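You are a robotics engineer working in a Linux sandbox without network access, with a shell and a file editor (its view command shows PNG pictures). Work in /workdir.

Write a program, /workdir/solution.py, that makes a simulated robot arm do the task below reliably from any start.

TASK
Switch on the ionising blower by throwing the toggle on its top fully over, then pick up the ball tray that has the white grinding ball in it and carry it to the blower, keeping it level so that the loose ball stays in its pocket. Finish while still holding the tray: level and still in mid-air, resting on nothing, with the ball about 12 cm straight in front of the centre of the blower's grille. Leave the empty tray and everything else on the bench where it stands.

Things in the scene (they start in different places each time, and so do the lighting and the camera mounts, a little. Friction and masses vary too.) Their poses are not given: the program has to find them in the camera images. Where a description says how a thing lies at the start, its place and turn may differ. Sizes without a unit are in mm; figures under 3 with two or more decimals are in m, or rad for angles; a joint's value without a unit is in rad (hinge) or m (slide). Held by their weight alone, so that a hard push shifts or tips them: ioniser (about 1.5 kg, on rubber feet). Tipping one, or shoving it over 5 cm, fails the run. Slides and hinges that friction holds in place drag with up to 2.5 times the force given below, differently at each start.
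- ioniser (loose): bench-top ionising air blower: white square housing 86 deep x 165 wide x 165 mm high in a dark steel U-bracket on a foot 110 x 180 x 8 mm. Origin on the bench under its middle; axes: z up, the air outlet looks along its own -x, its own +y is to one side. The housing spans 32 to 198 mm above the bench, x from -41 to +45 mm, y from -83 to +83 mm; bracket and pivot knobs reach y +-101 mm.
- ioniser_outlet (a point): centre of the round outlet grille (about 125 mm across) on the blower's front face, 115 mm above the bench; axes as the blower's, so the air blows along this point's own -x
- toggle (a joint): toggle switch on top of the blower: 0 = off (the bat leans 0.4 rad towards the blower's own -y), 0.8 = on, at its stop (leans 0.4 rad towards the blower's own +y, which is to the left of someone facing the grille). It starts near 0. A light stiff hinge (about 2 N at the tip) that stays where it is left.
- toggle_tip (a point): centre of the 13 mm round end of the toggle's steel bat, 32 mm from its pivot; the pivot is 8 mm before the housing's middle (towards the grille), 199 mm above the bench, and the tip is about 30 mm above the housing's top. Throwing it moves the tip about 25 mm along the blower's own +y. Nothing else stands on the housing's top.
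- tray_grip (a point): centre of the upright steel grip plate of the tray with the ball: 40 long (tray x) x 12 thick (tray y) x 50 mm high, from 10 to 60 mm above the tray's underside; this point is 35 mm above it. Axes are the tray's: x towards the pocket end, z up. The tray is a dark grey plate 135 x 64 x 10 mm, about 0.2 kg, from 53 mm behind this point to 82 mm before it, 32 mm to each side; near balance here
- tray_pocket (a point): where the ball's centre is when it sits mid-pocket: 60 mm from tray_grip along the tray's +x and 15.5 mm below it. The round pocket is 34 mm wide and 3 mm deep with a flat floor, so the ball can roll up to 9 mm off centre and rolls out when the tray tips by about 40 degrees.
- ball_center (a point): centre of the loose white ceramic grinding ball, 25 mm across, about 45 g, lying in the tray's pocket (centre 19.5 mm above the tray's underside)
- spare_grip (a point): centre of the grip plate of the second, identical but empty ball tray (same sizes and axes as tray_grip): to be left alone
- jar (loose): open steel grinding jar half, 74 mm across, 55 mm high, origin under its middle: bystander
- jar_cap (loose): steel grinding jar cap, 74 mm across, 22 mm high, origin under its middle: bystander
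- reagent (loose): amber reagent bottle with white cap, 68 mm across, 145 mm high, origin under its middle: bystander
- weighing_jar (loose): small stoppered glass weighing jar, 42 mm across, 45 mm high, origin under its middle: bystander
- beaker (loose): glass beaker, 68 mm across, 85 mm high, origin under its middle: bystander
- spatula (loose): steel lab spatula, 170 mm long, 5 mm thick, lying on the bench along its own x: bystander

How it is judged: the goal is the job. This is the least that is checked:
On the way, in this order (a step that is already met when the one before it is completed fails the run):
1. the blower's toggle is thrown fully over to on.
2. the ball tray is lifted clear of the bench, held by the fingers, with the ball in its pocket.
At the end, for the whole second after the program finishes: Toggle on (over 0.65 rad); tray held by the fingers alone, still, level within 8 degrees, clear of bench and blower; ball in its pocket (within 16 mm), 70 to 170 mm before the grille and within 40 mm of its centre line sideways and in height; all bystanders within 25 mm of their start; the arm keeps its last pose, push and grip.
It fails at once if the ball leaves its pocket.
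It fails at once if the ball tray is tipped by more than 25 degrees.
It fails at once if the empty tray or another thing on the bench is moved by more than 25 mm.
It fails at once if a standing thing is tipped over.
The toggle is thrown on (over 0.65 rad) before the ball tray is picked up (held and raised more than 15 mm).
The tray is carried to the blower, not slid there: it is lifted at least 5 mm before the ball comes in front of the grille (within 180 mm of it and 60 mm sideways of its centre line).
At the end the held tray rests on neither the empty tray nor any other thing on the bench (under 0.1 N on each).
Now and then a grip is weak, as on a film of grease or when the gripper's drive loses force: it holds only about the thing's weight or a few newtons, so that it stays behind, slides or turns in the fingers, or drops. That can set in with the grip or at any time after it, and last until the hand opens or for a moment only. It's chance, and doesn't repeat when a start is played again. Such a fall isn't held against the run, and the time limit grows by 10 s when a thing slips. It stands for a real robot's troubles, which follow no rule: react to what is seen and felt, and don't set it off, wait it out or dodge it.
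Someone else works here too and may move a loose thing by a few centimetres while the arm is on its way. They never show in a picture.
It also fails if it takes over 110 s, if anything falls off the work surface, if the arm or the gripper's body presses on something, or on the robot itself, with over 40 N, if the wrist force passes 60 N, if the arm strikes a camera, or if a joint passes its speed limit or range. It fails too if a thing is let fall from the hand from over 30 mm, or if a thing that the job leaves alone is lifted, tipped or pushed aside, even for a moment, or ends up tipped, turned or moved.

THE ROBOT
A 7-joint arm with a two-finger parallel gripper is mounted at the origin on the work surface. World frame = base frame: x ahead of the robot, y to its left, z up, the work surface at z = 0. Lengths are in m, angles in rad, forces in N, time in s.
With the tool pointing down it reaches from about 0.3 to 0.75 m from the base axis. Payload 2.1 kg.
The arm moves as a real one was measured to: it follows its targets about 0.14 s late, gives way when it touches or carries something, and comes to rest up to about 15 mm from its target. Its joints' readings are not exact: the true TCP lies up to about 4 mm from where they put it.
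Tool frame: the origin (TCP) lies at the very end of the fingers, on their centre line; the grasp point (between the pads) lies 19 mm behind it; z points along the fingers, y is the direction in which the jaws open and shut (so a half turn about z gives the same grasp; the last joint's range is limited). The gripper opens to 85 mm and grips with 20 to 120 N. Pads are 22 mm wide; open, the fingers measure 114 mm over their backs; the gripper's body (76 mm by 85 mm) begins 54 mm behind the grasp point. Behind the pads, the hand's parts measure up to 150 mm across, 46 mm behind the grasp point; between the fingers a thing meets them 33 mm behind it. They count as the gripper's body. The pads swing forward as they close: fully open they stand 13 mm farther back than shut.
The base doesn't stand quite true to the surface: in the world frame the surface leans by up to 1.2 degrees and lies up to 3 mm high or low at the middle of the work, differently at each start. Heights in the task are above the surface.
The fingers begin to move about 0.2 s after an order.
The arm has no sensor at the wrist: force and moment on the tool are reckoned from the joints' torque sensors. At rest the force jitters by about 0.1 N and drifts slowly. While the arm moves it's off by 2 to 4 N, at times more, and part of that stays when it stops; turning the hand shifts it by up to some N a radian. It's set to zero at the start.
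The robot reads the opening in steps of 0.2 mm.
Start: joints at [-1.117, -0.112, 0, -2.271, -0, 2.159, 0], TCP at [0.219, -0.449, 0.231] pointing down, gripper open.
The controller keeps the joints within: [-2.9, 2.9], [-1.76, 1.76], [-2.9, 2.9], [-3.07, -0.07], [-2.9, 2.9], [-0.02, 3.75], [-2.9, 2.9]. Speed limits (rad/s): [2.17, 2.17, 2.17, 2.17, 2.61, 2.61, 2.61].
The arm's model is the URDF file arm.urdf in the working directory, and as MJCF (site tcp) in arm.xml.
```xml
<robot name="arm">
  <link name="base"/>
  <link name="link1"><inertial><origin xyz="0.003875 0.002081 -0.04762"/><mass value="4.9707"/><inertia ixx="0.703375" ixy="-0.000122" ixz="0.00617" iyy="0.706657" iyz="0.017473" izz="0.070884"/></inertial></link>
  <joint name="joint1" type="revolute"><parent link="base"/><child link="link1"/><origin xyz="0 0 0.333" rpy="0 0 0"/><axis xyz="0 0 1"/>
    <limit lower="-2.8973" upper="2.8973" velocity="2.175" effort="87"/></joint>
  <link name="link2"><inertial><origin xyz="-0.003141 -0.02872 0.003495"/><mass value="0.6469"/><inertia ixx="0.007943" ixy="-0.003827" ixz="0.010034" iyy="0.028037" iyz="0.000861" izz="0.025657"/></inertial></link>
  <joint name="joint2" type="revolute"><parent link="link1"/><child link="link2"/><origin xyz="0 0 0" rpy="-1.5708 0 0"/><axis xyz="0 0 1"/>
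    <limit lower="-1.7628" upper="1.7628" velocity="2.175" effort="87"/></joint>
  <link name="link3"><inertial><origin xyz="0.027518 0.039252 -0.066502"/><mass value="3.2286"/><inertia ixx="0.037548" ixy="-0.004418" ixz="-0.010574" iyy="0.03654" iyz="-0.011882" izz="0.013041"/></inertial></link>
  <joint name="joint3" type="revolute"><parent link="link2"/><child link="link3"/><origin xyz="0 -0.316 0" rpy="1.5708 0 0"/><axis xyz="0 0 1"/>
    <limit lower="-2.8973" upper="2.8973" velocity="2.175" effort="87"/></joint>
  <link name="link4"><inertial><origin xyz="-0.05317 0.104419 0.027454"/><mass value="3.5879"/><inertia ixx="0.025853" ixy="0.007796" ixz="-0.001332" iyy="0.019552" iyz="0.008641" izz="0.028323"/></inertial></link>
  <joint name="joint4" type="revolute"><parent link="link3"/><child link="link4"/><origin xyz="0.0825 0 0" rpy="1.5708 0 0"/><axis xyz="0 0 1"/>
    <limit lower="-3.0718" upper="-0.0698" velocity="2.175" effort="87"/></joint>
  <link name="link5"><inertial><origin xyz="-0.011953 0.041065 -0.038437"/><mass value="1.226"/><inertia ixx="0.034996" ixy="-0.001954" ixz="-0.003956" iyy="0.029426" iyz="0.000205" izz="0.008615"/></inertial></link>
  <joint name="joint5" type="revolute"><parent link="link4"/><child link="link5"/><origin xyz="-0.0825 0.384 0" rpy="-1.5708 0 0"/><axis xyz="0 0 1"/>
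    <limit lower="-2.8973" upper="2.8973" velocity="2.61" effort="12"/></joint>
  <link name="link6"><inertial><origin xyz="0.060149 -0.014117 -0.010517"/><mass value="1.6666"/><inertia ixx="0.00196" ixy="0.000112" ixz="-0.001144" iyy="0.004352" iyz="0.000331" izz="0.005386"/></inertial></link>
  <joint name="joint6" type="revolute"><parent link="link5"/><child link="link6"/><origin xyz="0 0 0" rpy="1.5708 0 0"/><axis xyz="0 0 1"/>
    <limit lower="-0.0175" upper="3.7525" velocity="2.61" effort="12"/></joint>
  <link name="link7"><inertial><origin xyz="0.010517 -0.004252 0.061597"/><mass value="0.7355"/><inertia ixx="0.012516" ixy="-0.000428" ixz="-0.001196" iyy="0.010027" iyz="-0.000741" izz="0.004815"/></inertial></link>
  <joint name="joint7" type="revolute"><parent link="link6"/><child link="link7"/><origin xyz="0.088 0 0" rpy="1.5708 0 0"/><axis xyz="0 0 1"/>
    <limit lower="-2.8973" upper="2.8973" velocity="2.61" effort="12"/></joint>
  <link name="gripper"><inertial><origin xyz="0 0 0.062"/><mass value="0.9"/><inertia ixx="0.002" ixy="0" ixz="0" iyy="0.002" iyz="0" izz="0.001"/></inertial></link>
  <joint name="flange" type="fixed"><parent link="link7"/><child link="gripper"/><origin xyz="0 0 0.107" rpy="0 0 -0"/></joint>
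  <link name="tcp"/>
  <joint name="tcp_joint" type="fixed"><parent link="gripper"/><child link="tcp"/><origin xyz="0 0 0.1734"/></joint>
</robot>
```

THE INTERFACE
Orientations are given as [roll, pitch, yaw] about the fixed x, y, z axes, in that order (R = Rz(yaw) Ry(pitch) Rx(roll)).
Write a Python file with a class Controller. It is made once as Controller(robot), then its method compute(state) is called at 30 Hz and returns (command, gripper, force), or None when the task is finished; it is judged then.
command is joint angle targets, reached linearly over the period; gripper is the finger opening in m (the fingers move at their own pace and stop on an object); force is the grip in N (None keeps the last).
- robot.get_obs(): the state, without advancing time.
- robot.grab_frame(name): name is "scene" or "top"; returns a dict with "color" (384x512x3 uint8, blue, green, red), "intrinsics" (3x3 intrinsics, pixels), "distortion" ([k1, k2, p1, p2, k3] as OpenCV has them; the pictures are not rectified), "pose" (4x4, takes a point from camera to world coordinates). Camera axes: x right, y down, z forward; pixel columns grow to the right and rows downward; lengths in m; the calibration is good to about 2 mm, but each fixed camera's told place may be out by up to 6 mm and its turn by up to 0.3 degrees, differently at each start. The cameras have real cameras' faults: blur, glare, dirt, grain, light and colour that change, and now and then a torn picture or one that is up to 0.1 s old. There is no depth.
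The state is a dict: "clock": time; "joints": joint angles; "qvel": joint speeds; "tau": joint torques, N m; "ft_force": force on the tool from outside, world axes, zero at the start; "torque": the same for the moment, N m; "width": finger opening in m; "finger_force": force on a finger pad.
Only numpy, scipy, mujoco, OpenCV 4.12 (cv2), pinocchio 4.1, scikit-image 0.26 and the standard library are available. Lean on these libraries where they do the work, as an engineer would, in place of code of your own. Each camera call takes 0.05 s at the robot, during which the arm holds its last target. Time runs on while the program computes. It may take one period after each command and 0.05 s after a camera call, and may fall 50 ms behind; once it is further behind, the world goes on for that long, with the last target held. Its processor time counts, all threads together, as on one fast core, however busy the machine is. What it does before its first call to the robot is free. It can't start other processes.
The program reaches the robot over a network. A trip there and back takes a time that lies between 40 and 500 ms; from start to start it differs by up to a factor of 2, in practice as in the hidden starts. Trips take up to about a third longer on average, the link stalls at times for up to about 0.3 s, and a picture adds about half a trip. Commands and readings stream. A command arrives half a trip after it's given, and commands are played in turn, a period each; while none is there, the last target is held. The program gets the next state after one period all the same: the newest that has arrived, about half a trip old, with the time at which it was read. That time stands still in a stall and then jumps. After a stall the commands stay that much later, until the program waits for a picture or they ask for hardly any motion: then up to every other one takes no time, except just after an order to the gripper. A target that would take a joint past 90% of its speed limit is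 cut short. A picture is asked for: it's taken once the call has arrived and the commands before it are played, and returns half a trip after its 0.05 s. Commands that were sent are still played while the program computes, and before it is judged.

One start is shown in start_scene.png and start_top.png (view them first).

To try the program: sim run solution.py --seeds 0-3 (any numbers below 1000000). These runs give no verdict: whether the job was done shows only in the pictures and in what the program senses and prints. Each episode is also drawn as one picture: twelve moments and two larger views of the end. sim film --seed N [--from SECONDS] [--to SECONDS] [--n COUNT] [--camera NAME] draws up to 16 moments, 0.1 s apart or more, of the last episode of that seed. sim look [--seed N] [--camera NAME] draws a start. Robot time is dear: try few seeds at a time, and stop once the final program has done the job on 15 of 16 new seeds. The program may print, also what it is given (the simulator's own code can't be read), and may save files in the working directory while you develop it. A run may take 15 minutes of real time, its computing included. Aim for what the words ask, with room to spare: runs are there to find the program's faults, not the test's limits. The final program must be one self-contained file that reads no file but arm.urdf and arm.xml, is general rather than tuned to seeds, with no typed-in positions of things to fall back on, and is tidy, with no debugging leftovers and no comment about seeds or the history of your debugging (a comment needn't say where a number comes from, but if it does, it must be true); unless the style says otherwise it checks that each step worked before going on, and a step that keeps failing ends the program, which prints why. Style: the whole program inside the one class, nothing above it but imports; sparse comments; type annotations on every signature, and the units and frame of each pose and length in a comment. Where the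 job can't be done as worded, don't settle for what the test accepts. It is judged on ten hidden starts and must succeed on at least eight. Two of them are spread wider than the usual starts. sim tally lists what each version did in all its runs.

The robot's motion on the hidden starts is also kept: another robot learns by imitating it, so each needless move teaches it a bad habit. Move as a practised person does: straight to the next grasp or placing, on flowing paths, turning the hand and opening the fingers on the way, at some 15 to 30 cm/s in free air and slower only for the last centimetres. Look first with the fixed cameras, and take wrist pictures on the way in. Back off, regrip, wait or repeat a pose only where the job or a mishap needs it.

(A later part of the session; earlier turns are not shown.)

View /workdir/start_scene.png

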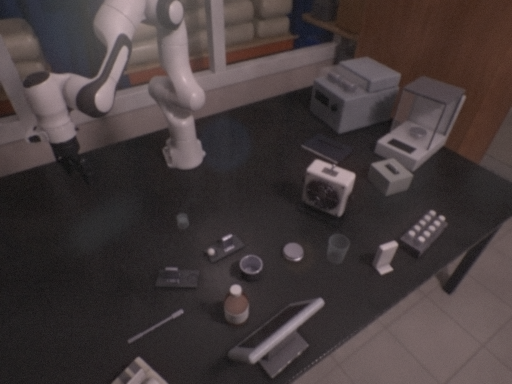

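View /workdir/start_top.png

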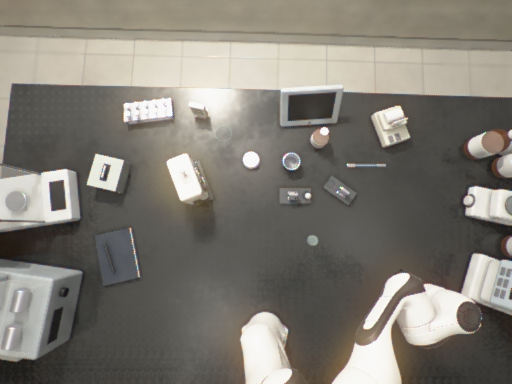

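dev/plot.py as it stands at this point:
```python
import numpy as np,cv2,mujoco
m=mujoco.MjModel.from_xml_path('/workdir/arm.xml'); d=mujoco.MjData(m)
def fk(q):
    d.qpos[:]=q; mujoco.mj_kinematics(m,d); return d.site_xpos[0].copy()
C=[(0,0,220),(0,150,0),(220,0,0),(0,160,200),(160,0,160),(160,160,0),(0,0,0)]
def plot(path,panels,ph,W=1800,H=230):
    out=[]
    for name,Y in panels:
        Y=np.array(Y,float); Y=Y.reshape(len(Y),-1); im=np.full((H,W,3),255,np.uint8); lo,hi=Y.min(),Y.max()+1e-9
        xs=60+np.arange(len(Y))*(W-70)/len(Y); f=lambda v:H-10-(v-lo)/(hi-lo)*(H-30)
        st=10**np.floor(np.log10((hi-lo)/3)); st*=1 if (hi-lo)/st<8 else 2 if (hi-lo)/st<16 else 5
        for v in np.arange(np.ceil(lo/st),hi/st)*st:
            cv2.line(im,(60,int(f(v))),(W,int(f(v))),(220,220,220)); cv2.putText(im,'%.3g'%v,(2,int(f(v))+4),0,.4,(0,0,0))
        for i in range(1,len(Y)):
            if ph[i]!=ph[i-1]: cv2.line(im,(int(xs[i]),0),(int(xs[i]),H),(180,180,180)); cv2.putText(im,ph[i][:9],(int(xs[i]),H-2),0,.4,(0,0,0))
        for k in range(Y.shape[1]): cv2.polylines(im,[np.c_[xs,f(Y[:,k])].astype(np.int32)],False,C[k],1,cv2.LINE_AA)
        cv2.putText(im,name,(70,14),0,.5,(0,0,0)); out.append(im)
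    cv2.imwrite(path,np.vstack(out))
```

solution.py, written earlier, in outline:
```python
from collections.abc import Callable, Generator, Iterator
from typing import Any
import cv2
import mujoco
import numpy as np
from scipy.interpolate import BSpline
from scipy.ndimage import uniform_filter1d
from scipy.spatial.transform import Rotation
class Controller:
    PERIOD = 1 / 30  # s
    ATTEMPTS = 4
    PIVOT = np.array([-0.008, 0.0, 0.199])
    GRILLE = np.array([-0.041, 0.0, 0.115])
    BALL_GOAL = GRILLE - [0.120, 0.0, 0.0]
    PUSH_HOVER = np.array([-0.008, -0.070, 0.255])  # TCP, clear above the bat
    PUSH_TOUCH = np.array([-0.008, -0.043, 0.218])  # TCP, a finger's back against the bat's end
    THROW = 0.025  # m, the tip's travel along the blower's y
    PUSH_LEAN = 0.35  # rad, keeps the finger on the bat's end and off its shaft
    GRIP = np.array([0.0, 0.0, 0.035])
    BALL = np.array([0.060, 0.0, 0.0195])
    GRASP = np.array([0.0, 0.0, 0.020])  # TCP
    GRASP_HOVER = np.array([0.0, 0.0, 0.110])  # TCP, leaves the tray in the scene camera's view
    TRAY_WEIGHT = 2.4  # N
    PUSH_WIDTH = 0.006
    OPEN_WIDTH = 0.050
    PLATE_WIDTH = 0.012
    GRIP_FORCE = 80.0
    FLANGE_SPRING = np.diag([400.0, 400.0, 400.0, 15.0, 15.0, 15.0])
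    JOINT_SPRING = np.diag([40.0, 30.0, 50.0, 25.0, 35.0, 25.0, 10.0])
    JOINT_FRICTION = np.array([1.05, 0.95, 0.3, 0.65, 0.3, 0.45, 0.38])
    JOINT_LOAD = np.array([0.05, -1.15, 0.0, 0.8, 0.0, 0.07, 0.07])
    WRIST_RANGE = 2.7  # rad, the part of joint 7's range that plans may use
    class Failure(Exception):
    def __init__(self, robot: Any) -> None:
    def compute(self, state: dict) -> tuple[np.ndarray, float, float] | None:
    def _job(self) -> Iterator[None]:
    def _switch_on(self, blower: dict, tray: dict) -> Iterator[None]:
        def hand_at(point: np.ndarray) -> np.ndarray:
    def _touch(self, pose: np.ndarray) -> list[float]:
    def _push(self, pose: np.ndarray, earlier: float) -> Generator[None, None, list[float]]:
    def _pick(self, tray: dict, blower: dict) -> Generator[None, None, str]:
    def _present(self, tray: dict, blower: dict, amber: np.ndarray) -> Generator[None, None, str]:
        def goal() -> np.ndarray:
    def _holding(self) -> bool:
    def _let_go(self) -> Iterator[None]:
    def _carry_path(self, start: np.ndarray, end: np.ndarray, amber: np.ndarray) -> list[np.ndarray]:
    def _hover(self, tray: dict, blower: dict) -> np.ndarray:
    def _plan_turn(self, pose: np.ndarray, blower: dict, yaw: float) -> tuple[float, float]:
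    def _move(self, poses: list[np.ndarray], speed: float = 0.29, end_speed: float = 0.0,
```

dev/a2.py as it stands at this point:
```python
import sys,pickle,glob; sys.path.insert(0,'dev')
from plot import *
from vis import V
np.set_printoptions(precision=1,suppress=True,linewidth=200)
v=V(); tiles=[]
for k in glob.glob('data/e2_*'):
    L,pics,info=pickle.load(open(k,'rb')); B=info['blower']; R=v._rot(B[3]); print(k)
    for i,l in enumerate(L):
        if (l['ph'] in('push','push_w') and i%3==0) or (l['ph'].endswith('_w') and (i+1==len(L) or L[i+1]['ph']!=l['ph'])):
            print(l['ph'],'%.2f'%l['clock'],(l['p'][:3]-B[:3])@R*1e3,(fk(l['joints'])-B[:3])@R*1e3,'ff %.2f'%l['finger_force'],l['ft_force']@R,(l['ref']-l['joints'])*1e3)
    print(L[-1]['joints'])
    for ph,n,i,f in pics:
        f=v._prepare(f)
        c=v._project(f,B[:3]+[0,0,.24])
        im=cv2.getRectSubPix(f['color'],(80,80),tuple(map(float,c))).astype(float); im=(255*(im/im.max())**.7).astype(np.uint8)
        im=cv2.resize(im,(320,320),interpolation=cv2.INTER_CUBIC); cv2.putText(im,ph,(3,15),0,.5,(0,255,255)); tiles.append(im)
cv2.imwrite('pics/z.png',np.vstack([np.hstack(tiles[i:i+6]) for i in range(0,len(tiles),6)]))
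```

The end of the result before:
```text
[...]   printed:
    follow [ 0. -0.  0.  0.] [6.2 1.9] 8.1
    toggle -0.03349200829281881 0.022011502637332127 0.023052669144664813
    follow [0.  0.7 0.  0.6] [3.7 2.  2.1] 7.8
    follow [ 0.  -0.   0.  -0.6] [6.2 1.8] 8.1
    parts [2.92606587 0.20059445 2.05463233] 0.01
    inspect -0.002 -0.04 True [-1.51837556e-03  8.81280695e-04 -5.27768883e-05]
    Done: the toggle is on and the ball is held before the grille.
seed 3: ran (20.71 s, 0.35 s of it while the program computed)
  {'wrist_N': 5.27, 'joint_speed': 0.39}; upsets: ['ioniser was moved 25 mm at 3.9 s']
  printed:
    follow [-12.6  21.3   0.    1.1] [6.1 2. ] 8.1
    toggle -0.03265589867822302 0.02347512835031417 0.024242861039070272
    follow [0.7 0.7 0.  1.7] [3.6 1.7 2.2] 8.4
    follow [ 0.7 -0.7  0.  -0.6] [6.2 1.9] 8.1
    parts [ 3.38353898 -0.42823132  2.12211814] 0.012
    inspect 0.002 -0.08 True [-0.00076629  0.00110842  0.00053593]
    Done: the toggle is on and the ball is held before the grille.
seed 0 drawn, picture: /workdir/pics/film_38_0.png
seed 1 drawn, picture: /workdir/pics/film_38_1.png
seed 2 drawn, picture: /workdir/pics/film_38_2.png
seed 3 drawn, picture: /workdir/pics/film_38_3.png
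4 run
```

```bash
cd /workdir; cat > dev/a5.py <<'E'
import sys,pickle; sys.path[:0]=['dev','.']
from plot import *
from solution import Controller
np.set_printoptions(precision=1,suppress=True,linewidth=200)
class R:
    def grab_frame(s,n): return s.f
r=R(); c=Controller(r)
def view(f): r.f=f; return c._look('')
def crop(f,p,h=80,n=320,txt=''):
    cc=cv2.projectPoints(((p-f['pose'][:3,3])@f['pose'][:3,:3])[None],np.zeros(3),np.zeros(3),f['intrinsics'],f['distortion'])[0].ravel()
    im=cv2.getRectSubPix(f['color'],(h,h),tuple(map(float,cc))).astype(float); im=(255*np.clip(im/np.percentile(im,99.5),0,1)**.7).astype(np.uint8)
    im=cv2.resize(im,(n,n),interpolation=cv2.INTER_CUBIC); cv2.putText(im,txt,(3,15),0,.5,(0,255,255)); return im
def sheet(tiles,k,path='pics/z.png'):
    tiles=tiles+[0*tiles[0]]*(-len(tiles)%k); cv2.imwrite(path,np.vstack([np.hstack(tiles[i:i+k]) for i in range(0,len(tiles),k)]))
def load(n): return pickle.load(open(f'data/r{n}.pkl','rb'))
def full(n):
    L,pics,th,fin=load(n); g=lambda n:np.array([l[n] for l in L]); X=np.array([fk(q) for q in g('joints')]); P=g('p')
    plot('pics/e.png',[('pos',np.c_[X,P[:,:3]]),('speed ref',np.c_[np.r_[0,np.linalg.norm(np.diff(P[:,:3],axis=0),axis=1)*30]]),('qvel',g('qvel')),('ft',g('ft_force')),('ff',np.c_[np.clip(g('finger_force'),0,4),g('finger_force')/20]),('w',np.c_[g('width'),g('w')]*1e3),('clock',g('clock'))],g('ph'))
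def pushes(ns):
    tiles=[]
    for n in ns:
        L,pics,th,fin=load(n); B=fin[0]; im=np.full((220,450,3),255,np.uint8)
        T=[(c._local(B,fk(l['joints']))*1e3,l['finger_force']*2) for l in L if l['ph'].startswith('swi')]
        for y in range(-50,1,10): cv2.line(im,(int((y+55)*8),0),(int((y+55)*8),220),(220,220,220))
        for y in range(0,8,1): cv2.line(im,(0,210-y*28),(450,210-y*28),(220,220,220))
        T=[t for t in T if abs(t[0][0]+8)<25 and t[0][2]<240]
        cv2.polylines(im,[np.int32([((p[1]+55)*8,210-f*28) for p,f in T])],False,(0,0,200),1,cv2.LINE_AA)
        cv2.polylines(im,[np.int32([((p[1]+55)*8,210-(p[2]-210)*8) for p,f in T])],False,(200,100,0),1,cv2.LINE_AA)
        cv2.putText(im,str(n),(3,15),0,.5,(0,0,0)); tiles.append(im)
    sheet(tiles,4,'pics/p.png')
def ends(ns):
    tiles=[]
    for n in ns:
        L,pics,th,fin=load(n); ph,nm,i,f,st=pics[-1]; x=fk(st['joints']); B=fin[0]
        tiles+=[crop(f,x,64,225,str(n)),crop(f,B[:3]+[0,0,.2],40,225)]
    sheet(tiles,8)
E
python -c "
import sys; sys.path.insert(0,'dev')
from a5 import *
full(1); pushes(range(4)); ends(range(4))
a=[cv2.imread('pics/'+x+'.png') for x in 'pz']; cv2.imwrite('pics/z.png',np.vstack(a))"
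```

View /workdir/pics/z.png

View /workdir/pics/e.png

View /workdir/pics/film_38_1.png

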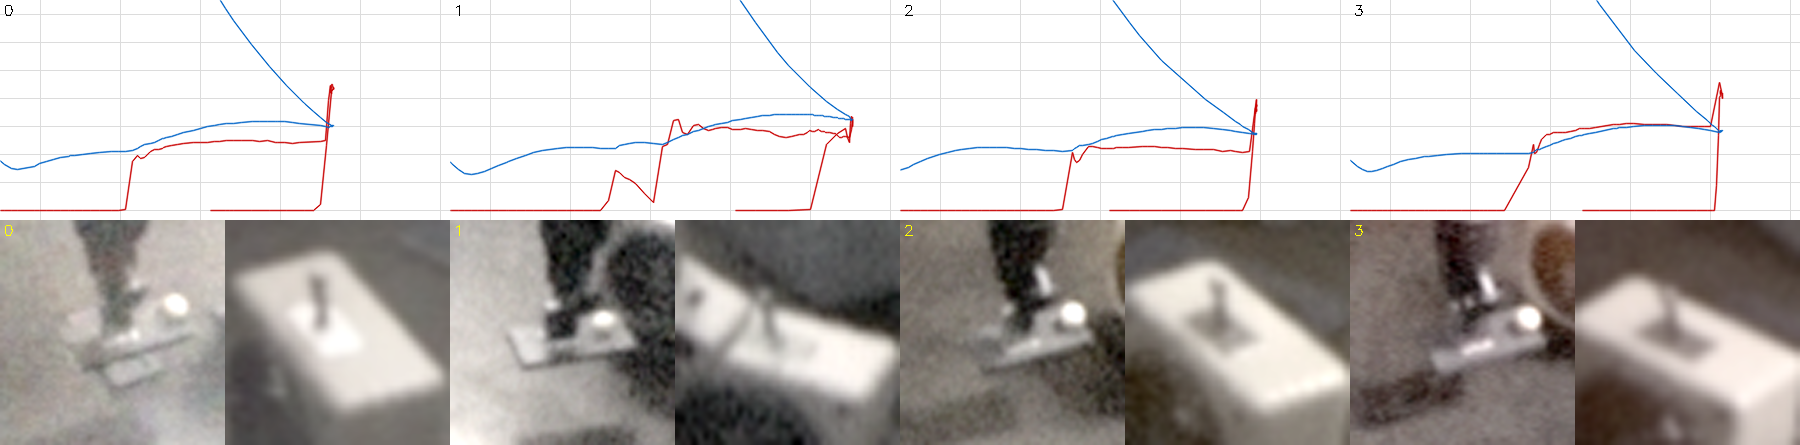

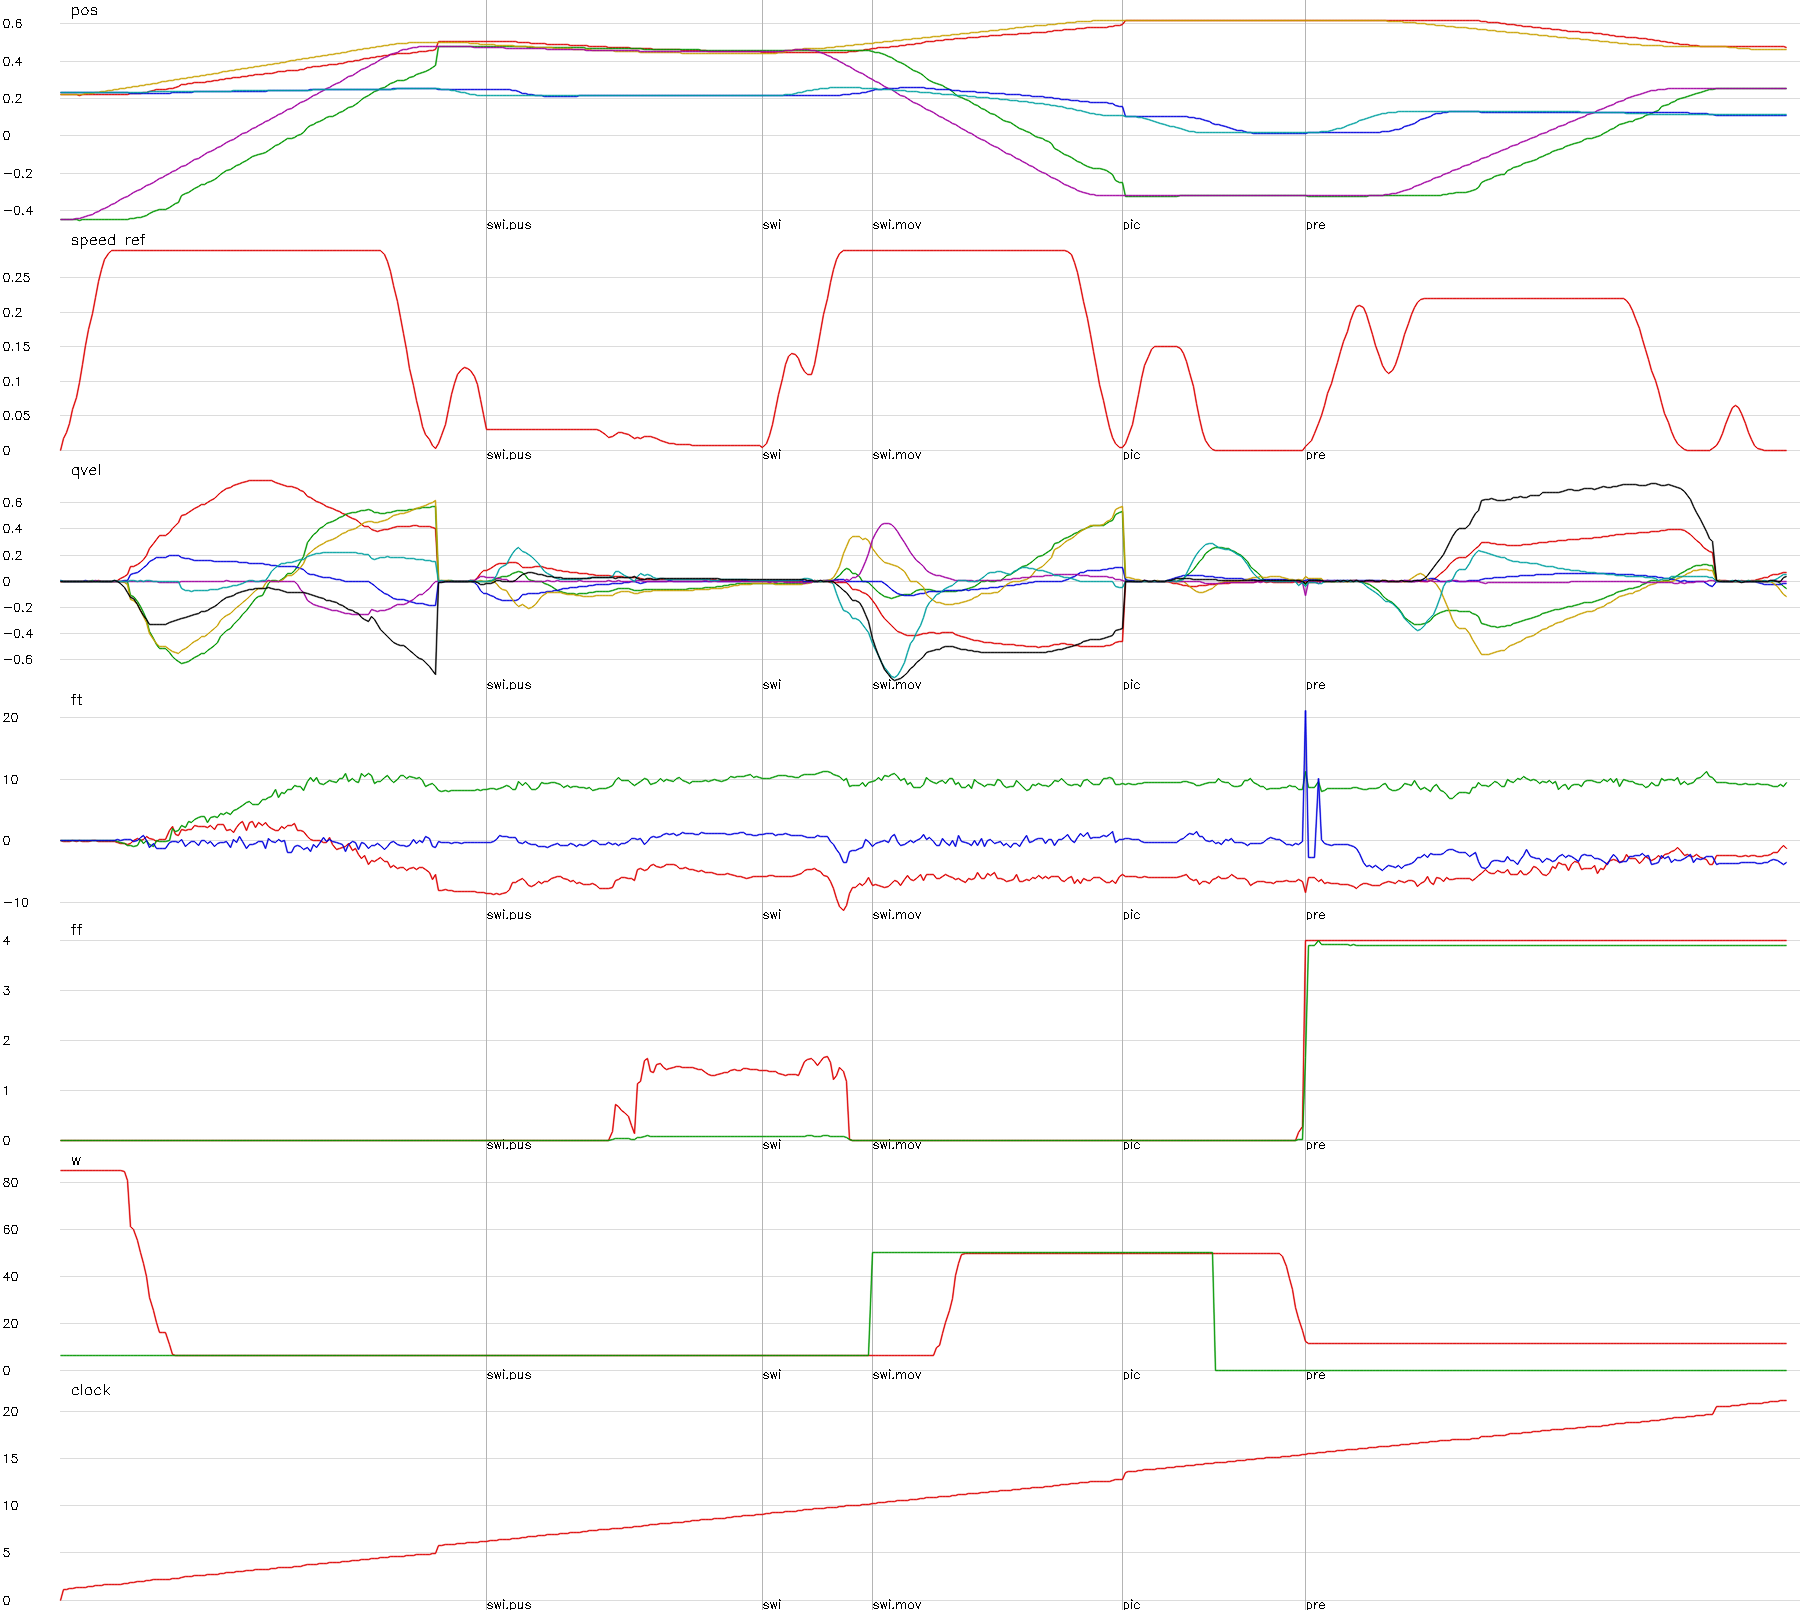

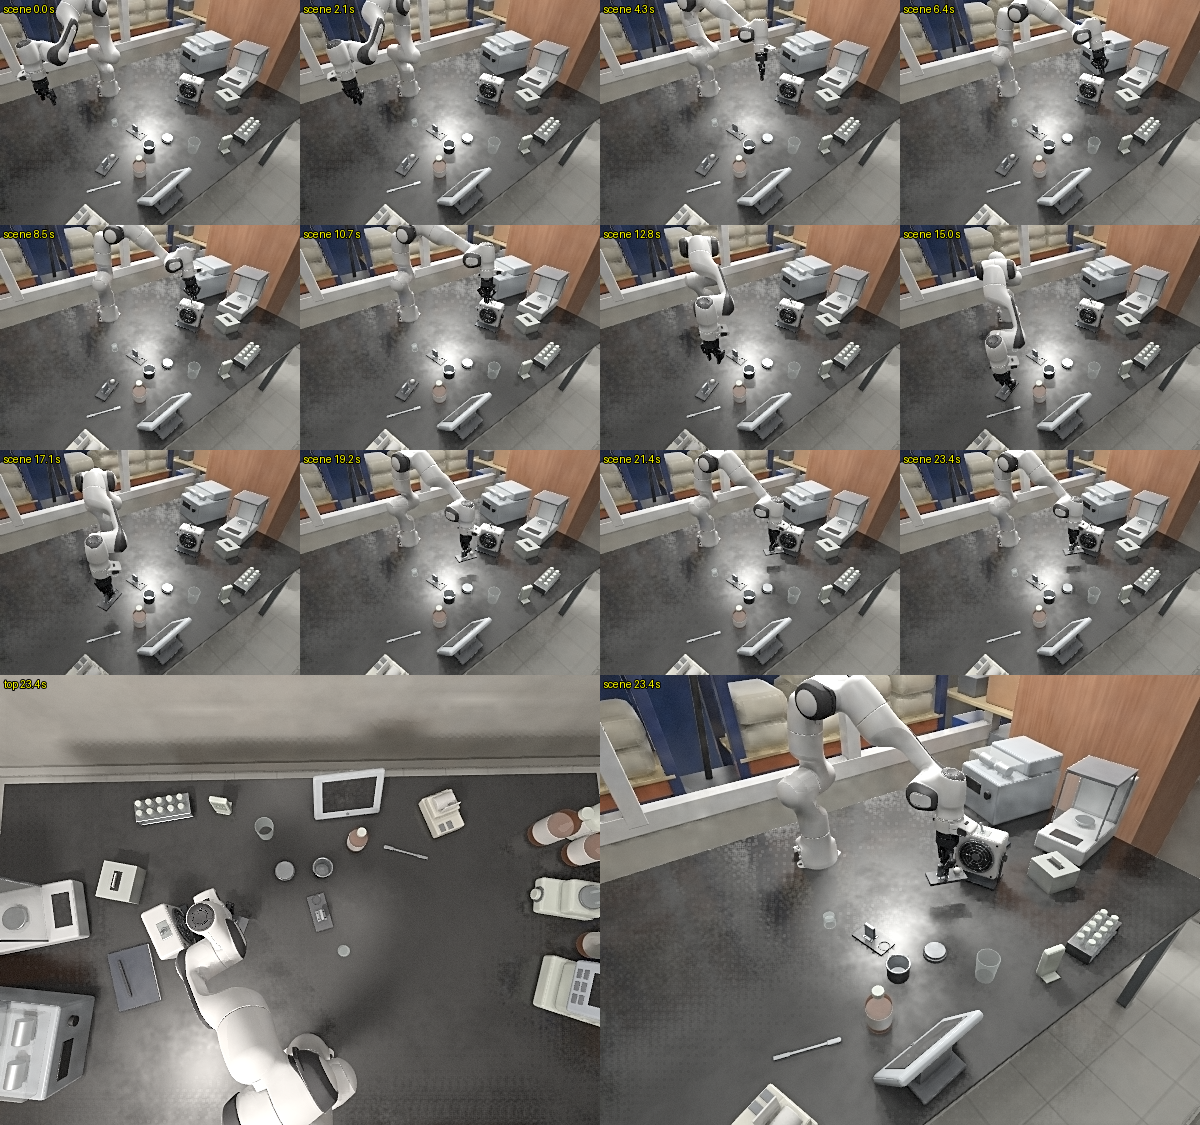

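```bash
cd /workdir; python -c "
import sys; sys.path.insert(0,'dev')
from a5 import *
L,pics,th,fin=load(1); B=th[0]['pose']; R=c._turn(B[3]); print(th[0]['offset']*1e3, th[1]['offset']*1e3)
i0=[i for i,l in enumerate(L) if l['finger_force']>0][0]; f0=L[i0-3]['ft_force']; t0=L[i0-3]['torque']
for l in L[i0-4:i0+85:2]: print(l['ph'],'%.2f'%l['clock'],c._local(B,l['p'][:3])*1e3,c._local(B,fk(l['joints']))*1e3,'%.2f'%(2*l['finger_force']),(l['ft_force']-f0)@R,(l['torque']-t0)@R*10,l['width'])
T=[]
for ph,n,i,f,st in pics:
    print(ph,n,(c._fit(view(f),c._blower_edges,B,.03,.16)[0]-B)*[1e3,1e3,1,57.3]); T.append(crop(f,B[:3]+[0,0,.2],60,300))
sheet(T,6)
"; sim film --seed 1 --from 7 --to 10.8 --n 8 --camera scene
```

View /workdir/pics/z.png

```text
[ 8.9 -9.6  3.  10. ] [ 5.5 -3.9  3.  10. ]
swi.pus 7.44 [ -8.  -21.7 218.5] [ -7.5 -43.8 217.8] 0.00 [0. 0. 0.] [0. 0. 0.] 0.006104
swi.pus 7.47 [ -8.  -20.2 218.5] [ -7.4 -42.7 217.8] 0.00 [-0.  0. -0.] [0.2 0.2 0.3] 0.006104
swi.pus 7.54 [ -8.  -18.9 218.5] [ -7.4 -40.6 217.7] 0.33 [ 0.3 -0.3  0. ] [-0.9 -0.1  0.3] 0.006104
swi.pus 7.61 [ -8.  -17.3 218.5] [ -6.9 -39.3 218. ] 1.33 [ 0.9 -2.  -0.3] [-3.9 -1.7  0.7] 0.006104
swi.pus 7.67 [ -8.  -15.6 218.5] [ -6.3 -38.1 218.4] 1.09 [ 0.3 -2.1  0.2] [-3.4 -1.8  0.2] 0.006104
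swi.pus 7.75 [ -8.  -14.2 218.5] [ -5.8 -36.3 218.5] 0.59 [-0.  -1.7  0.9] [-2.1 -1.8 -0.3] 0.006104
swi.pus 7.82 [ -8.  -13.1 218.5] [ -5.6 -34.  218.2] 2.28 [-0.5 -3.1  0.8] [-6.4  0.5 -0.6] 0.006104
swi.pus 7.90 [ -8.  -11.8 218.5] [ -5.8 -32.7 218.9] 3.18 [ 0.3 -3.4 -0. ] [-5.4 -2.4  0.2] 0.006104
swi.pus 7.97 [ -8.  -10.5 218.5] [ -5.7 -31.5 219.3] 2.76 [-1.  -3.7  1.1] [-7.3 -0.2 -0.8] 0.006104
swi.pus 8.04 [ -8.   -9.4 218.5] [ -5.7 -30.2 219.8] 3.03 [-0.7 -3.6  1.1] [-6.8 -1.4 -0.4] 0.006104
swi.pus 8.11 [ -8.   -8.5 218.5] [ -5.7 -28.9 220.2] 2.90 [-0.6 -3.7  1.5] [-7.3 -0.7 -0.7] 0.006104
swi.pus 8.17 [ -8.   -7.8 218.5] [ -5.7 -27.7 220.6] 2.86 [-0.5 -4.1  1.7] [-7.5 -0.5 -0.9] 0.006104
swi.pus 8.22 [ -8.   -7.2 218.5] [ -5.7 -26.6 220.8] 2.95 [-0.2 -4.   1.4] [-7.4 -0.5 -0.6] 0.006104
swi.pus 8.28 [ -8.   -6.7 218.5] [ -5.7 -25.2 221.2] 2.89 [-0.3 -3.4  1.8] [-7.4 -0.3 -0.3] 0.006104
swi.pus 8.36 [ -8.   -6.2 218.5] [ -5.7 -23.6 221.5] 2.89 [-0.7 -3.1  1.7] [-7.4 -0.4 -0.3] 0.006104
swi.pus 8.43 [ -8.   -5.8 218.5] [ -5.7 -22.1 221.7] 2.86 [-0.2 -3.   1.6] [-7.2 -0.2 -0.1] 0.006104
swi.pus 8.50 [ -8.   -5.3 218.5] [ -5.7 -20.6 221.8] 2.82 [-0.2 -3.1  1.9] [-7.4 -0.3 -0.1] 0.006104
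swi.pus 8.57 [ -8.   -4.8 218.5] [ -5.7 -19.3 221.9] 2.61 [-0.2 -2.8  1.8] [-7.  -0.3  0.1] 0.006104
swi.pus 8.61 [ -8.   -4.3 218.5] [ -5.7 -18.4 221.9] 2.59 [ 0.2 -2.8  1.8] [-7.  -0.2  0. ] 0.006104
swi.pus 8.68 [ -8.   -3.9 218.5] [ -5.8 -17.3 222. ] 2.67 [ 0.1 -2.6  1.7] [-6.5 -0.8  0.3] 0.006104
swi.pus 8.74 [ -8.   -3.4 218.5] [ -5.8 -16.3 222. ] 2.71 [ 0.3 -2.8  1.6] [-6.6 -0.9  0.3] 0.006104
swi.pus 8.82 [ -8.   -2.9 218.5] [ -5.9 -15.4 221.9] 2.84 [ 0.7 -2.6  1.7] [-6.5 -1.6  0.6] 0.006104
swi.pus 8.88 [ -8.   -2.5 218.5] [ -5.9 -14.9 221.8] 2.80 [ 1.  -2.5  1.9] [-6.6 -2.2  0.7] 0.006104
swi.pus 8.96 [ -8.   -2.  218.5] [ -5.9 -14.4 221.8] 2.86 [ 1.2 -2.4  1.6] [-6.4 -2.1  1. ] 0.006104
swi.pus 9.03 [ -8.   -1.5 218.5] [ -5.9 -14.  221.8] 2.81 [ 0.8 -2.5  1.5] [-6.4 -1.9  0.9] 0.006104
swi.pus 9.07 [ -8.   -1.1 218.5] [ -5.9 -13.6 221.7] 2.79 [ 0.8 -2.6  1.5] [-6.3 -1.9  0.7] 0.006104
swi 9.14 [ -8.   -1.5 218.6] [ -5.9 -13.2 221.7] 2.77 [ 0.6 -2.5  1.7] [-6.5 -2.   0.7] 0.006104
swi 9.24 [ -8.   -3.5 218.9] [ -5.9 -12.5 221.6] 2.74 [ 0.7 -2.7  1.7] [-6.3 -2.   0.5] 0.006104
swi 9.31 [ -8.   -8.  219.8] [ -5.9 -12.  221.5] 2.66 [ 1.1 -2.7  1.5] [-6.3 -2.1  0.8] 0.006104
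swi 9.35 [ -8.  -15.2 222.2] [ -5.9 -11.7 221.5] 2.60 [ 1.  -2.6  1.7] [-6.3 -2.1  0.6] 0.006104
swi 9.42 [ -8.  -22.9 227. ] [ -5.9 -11.2 221.4] 2.61 [ 0.9 -2.6  1.4] [-6.2 -1.9  0.6] 0.006104
swi 9.51 [ -8.  -28.5 234.1] [ -5.9 -10.4 221.3] 2.60 [ 0.7 -2.7  1.5] [-6.3 -2.   0.6] 0.006104
swi 9.57 [ -8.6 -30.5 241.6] [ -5.9 -10.1 221.3] 3.13 [ 0.8 -3.6  1.3] [-8.2 -1.9  0.5] 0.006104
swi 9.63 [-11.7 -30.1 248.2] [ -5.9 -10.  221.3] 3.25 [ 0.8 -3.8  1.1] [-8.6 -2.   0.6] 0.006104
swi 9.70 [-18.8 -28.3 253.3] [ -5.9 -10.1 221.3] 2.99 [ 0.9 -3.6  1.4] [-7.9 -2.1  0.6] 0.006104
swi 9.77 [-30.1 -25.5 257.1] [ -6.  -10.1 221.3] 3.29 [ 1.6 -3.1  1.3] [-7.1 -3.9  1.4] 0.006104
swi 9.81 [-44.9 -21.9 259.7] [ -6.1 -10.3 221.5] 3.10 [ 1.9 -2.1  0.4] [-4.3 -4.9  1.8] 0.006104
swi 9.88 [-62.2 -17.6 261.2] [ -6.2 -10.7 221.8] 2.60 [ 2.6  0.5 -0.9] [ 2.  -6.5  2.4] 0.006104
swi 9.97 [-80.8 -13.  261.8] [ -6.6 -11.9 222.6] 2.74 [ 2.6  2.6 -3. ] [ 7.3 -6.6  2.3] 0.006104
swi 10.03 [-99.5  -8.3 261.5] [ -6.9 -15.3 225.4] 0.00 [ 0.6  0.6 -1.2] [ 1.4 -0.7  0.5] 0.006104
swi 10.07 [-118.3   -3.7  260.4] [ -7.6 -17.9 228.1] 0.00 [ 0.3 -0.2 -1.1] [ 0.5 -0.6  0.2] 0.006104
swi 10.12 [-137.     0.9  258.9] [ -9.5 -21.8 233.4] 0.00 [ 0.6 -0.8 -0.5] [-0.3 -0.7  0.1] 0.006104
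swi 10.18 [-155.6    5.6  257.1] [-13.  -26.1 240.8] 0.00 [ 0.1 -1.9  0.4] [-1.1 -0.5 -1. ] 0.006104
swi.mov 10.28 [-174.3   10.2  255. ] [-21.4 -28.8 249.3] 0.00 [ 0.8 -1.   0.1] [-1.  -1.2 -0. ] 0.006104
swi.mov 10.35 [-192.9   14.8  252.8] [-30.7 -27.6 253.2] 0.00 [ 1.  -0.9  0.5] [-1.5 -1.8 -0.1] 0.006104
start top [-1.3  2.   0.   0.6]
start scene [ 6.  -6.7  0.   1.1]
swi.mov scene [ 5.3 -6.   0.   1.1]
swi.mov scene [ 6.  -6.7  0.   1.1]
pre scene [ 4.  -0.6  0.  -4. ]
pre scene [10.   0.   0.  -6.9]
picture: /workdir/pics/part_0_1.png
```

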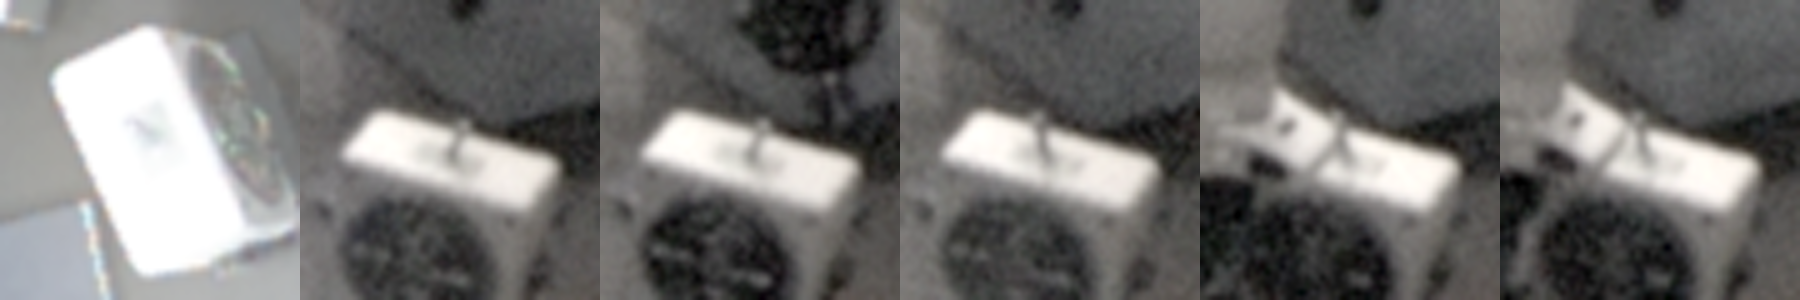

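```bash
cd /workdir; sim film --seed 1 --from 7.3 --to 9.6 --n 2 --camera top; sim film --seed 1 --from 7.3 --to 9.6 --n 2 --camera scene; ls -t pics | head -3; python -c "
import cv2,glob
for f in glob.glob('pics/part*'): print(f,cv2.imread(f).shape)
import sys; sys.path.insert(0,'dev')
from a5 import *
for n in (0,2,3):
  L,pics,th,fin=load(n); B=fin[0]; R=c._turn(B[3]); print(n,th[0]['offset'][:3]@R*1e3)
  I=[i for i,l in enumerate(L) if 0<l['finger_force']<5 and l['ph'].startswith('swi')]; f0=L[I[0]-2]['ft_force']
  for l in [L[i] for i in I[5::9]]+L[I[-1]-4:I[-1]+3]: print(l['ph'],c._local(B,fk(l['joints']))*1e3,'%.2f'%(2*l['finger_force']),(l['ft_force']-f0)@R)
"
```

```text
picture: /workdir/pics/part_1_1.png
picture: /workdir/pics/part_2_1.png
part_2_1.png
part_1_1.png
part_0_1.png
pics/part_0_1.png (900, 1200, 3)
pics/part_2_1.png (450, 1200, 3)
pics/part_1_1.png (450, 1200, 3)
0 [ 7.1 17.  -5.3]
swi.pus [ -4.  -36.2 218.3] 2.10 [ 1.  -1.7 -0.1]
swi.pus [ -3.9 -30.8 220. ] 2.40 [ 0.8 -1.6  0.3]
swi.pus [ -3.9 -22.5 221.1] 2.45 [ 0.7 -2.3  0.5]
swi.pus [ -3.8 -14.3 220.4] 2.47 [ 1.9 -3.2 -0.4]
swi [ -3.9 -13.6 220.5] 4.40 [ 2.3 -5.9 -1.5]
swi [ -3.8 -13.3 220.5] 4.39 [ 2.  -5.9 -1.4]
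swi [ -3.8 -13.3 220.5] 4.31 [ 2.1 -5.8 -1.2]
swi [ -3.9 -13.4 220.5] 4.34 [ 2.3 -5.6 -1.1]
swi [ -4.  -13.6 220.6] 4.22 [ 2.8 -5.1 -2.1]
swi [ -4.4 -14.2 221. ] 2.30 [ 2.8 -2.1 -1.5]
swi [ -4.7 -14.9 221.6] 0.19 [ 1.3  0.1 -0.4]
swi [ -5.5 -15.8 222.3] 0.00 [ 0.8  0.1 -1. ]
swi [ -6.5 -17.  223.3] 0.00 [ 1.2  0.2 -1.1]
2 [ 6.1 10.1 -3.3]
swi.pus [ -5.9 -32.2 218.1] 2.00 [ 0.4 -1.5 -0.1]
swi.pus [ -5.8 -27.2 219.4] 2.23 [ 0.5 -0.8  0.8]
swi.pus [ -5.7 -18.1 220.3] 2.17 [-0.3 -1.   0.8]
swi [ -5.6 -10.4 219.5] 3.66 [ 0.1 -3.4 -0.2]
swi [ -5.6 -10.5 219.5] 3.75 [ 0.4 -3.4  0.1]
swi [ -5.6 -10.5 219.5] 3.72 [ 0.3 -3.4  0.1]
swi [ -5.6 -10.5 219.5] 3.63 [ 0.6 -3.1  0.1]
swi [ -5.8 -10.7 219.6] 3.09 [ 1.  -2.2 -0.1]
swi [ -5.9 -11.  219.7] 2.09 [ 1.2 -1.  -0.4]
swi [ -6.1 -11.5 220. ] 0.46 [ 0.6  1.  -0.3]
swi [ -6.5 -12.2 220.5] 0.00 [ 0.2  2.  -0.7]
swi [ -6.7 -12.5 220.7] 0.00 [-0.   2.1 -0.8]
3 [-5.9 -4.6  2. ]
swi.pus [ -5.  -31.1 217.7] 2.51 [ 0.4 -2.1 -1.6]
swi.pus [ -4.9 -26.3 219.3] 2.90 [-0.7 -2.6 -1.1]
swi.pus [ -4.8 -20.5 220.4] 3.08 [-0.6 -2.7 -1.4]
swi.pus [ -4.7 -11.5 220.2] 2.98 [-0.2 -3.3 -2. ]
swi [ -4.8  -8.6 219.9] 4.19 [ 0.2 -4.6 -2.6]
swi [ -4.8  -8.7 219.9] 4.08 [ 0.6 -4.4 -2.7]
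swi [ -4.8  -8.7 219.9] 4.19 [ 0.4 -4.7 -2.6]
swi [ -4.8  -8.7 219.9] 4.08 [ 0.6 -4.4 -2.7]
swi [ -4.9  -8.8 219.9] 4.01 [ 1.  -4.3 -3.1]
swi [ -5.1  -8.9 220. ] 2.67 [ 1.1 -2.6 -2.9]
swi [ -5.1  -9.2 220.2] 0.88 [ 0.1 -0.7 -2.5]
swi [ -5.5  -9.5 220.4] 0.00 [-0.3  0.8 -2.3]
swi [ -5.5  -9.5 220.4] 0.00 [-0.3  0.8 -2.3]
```

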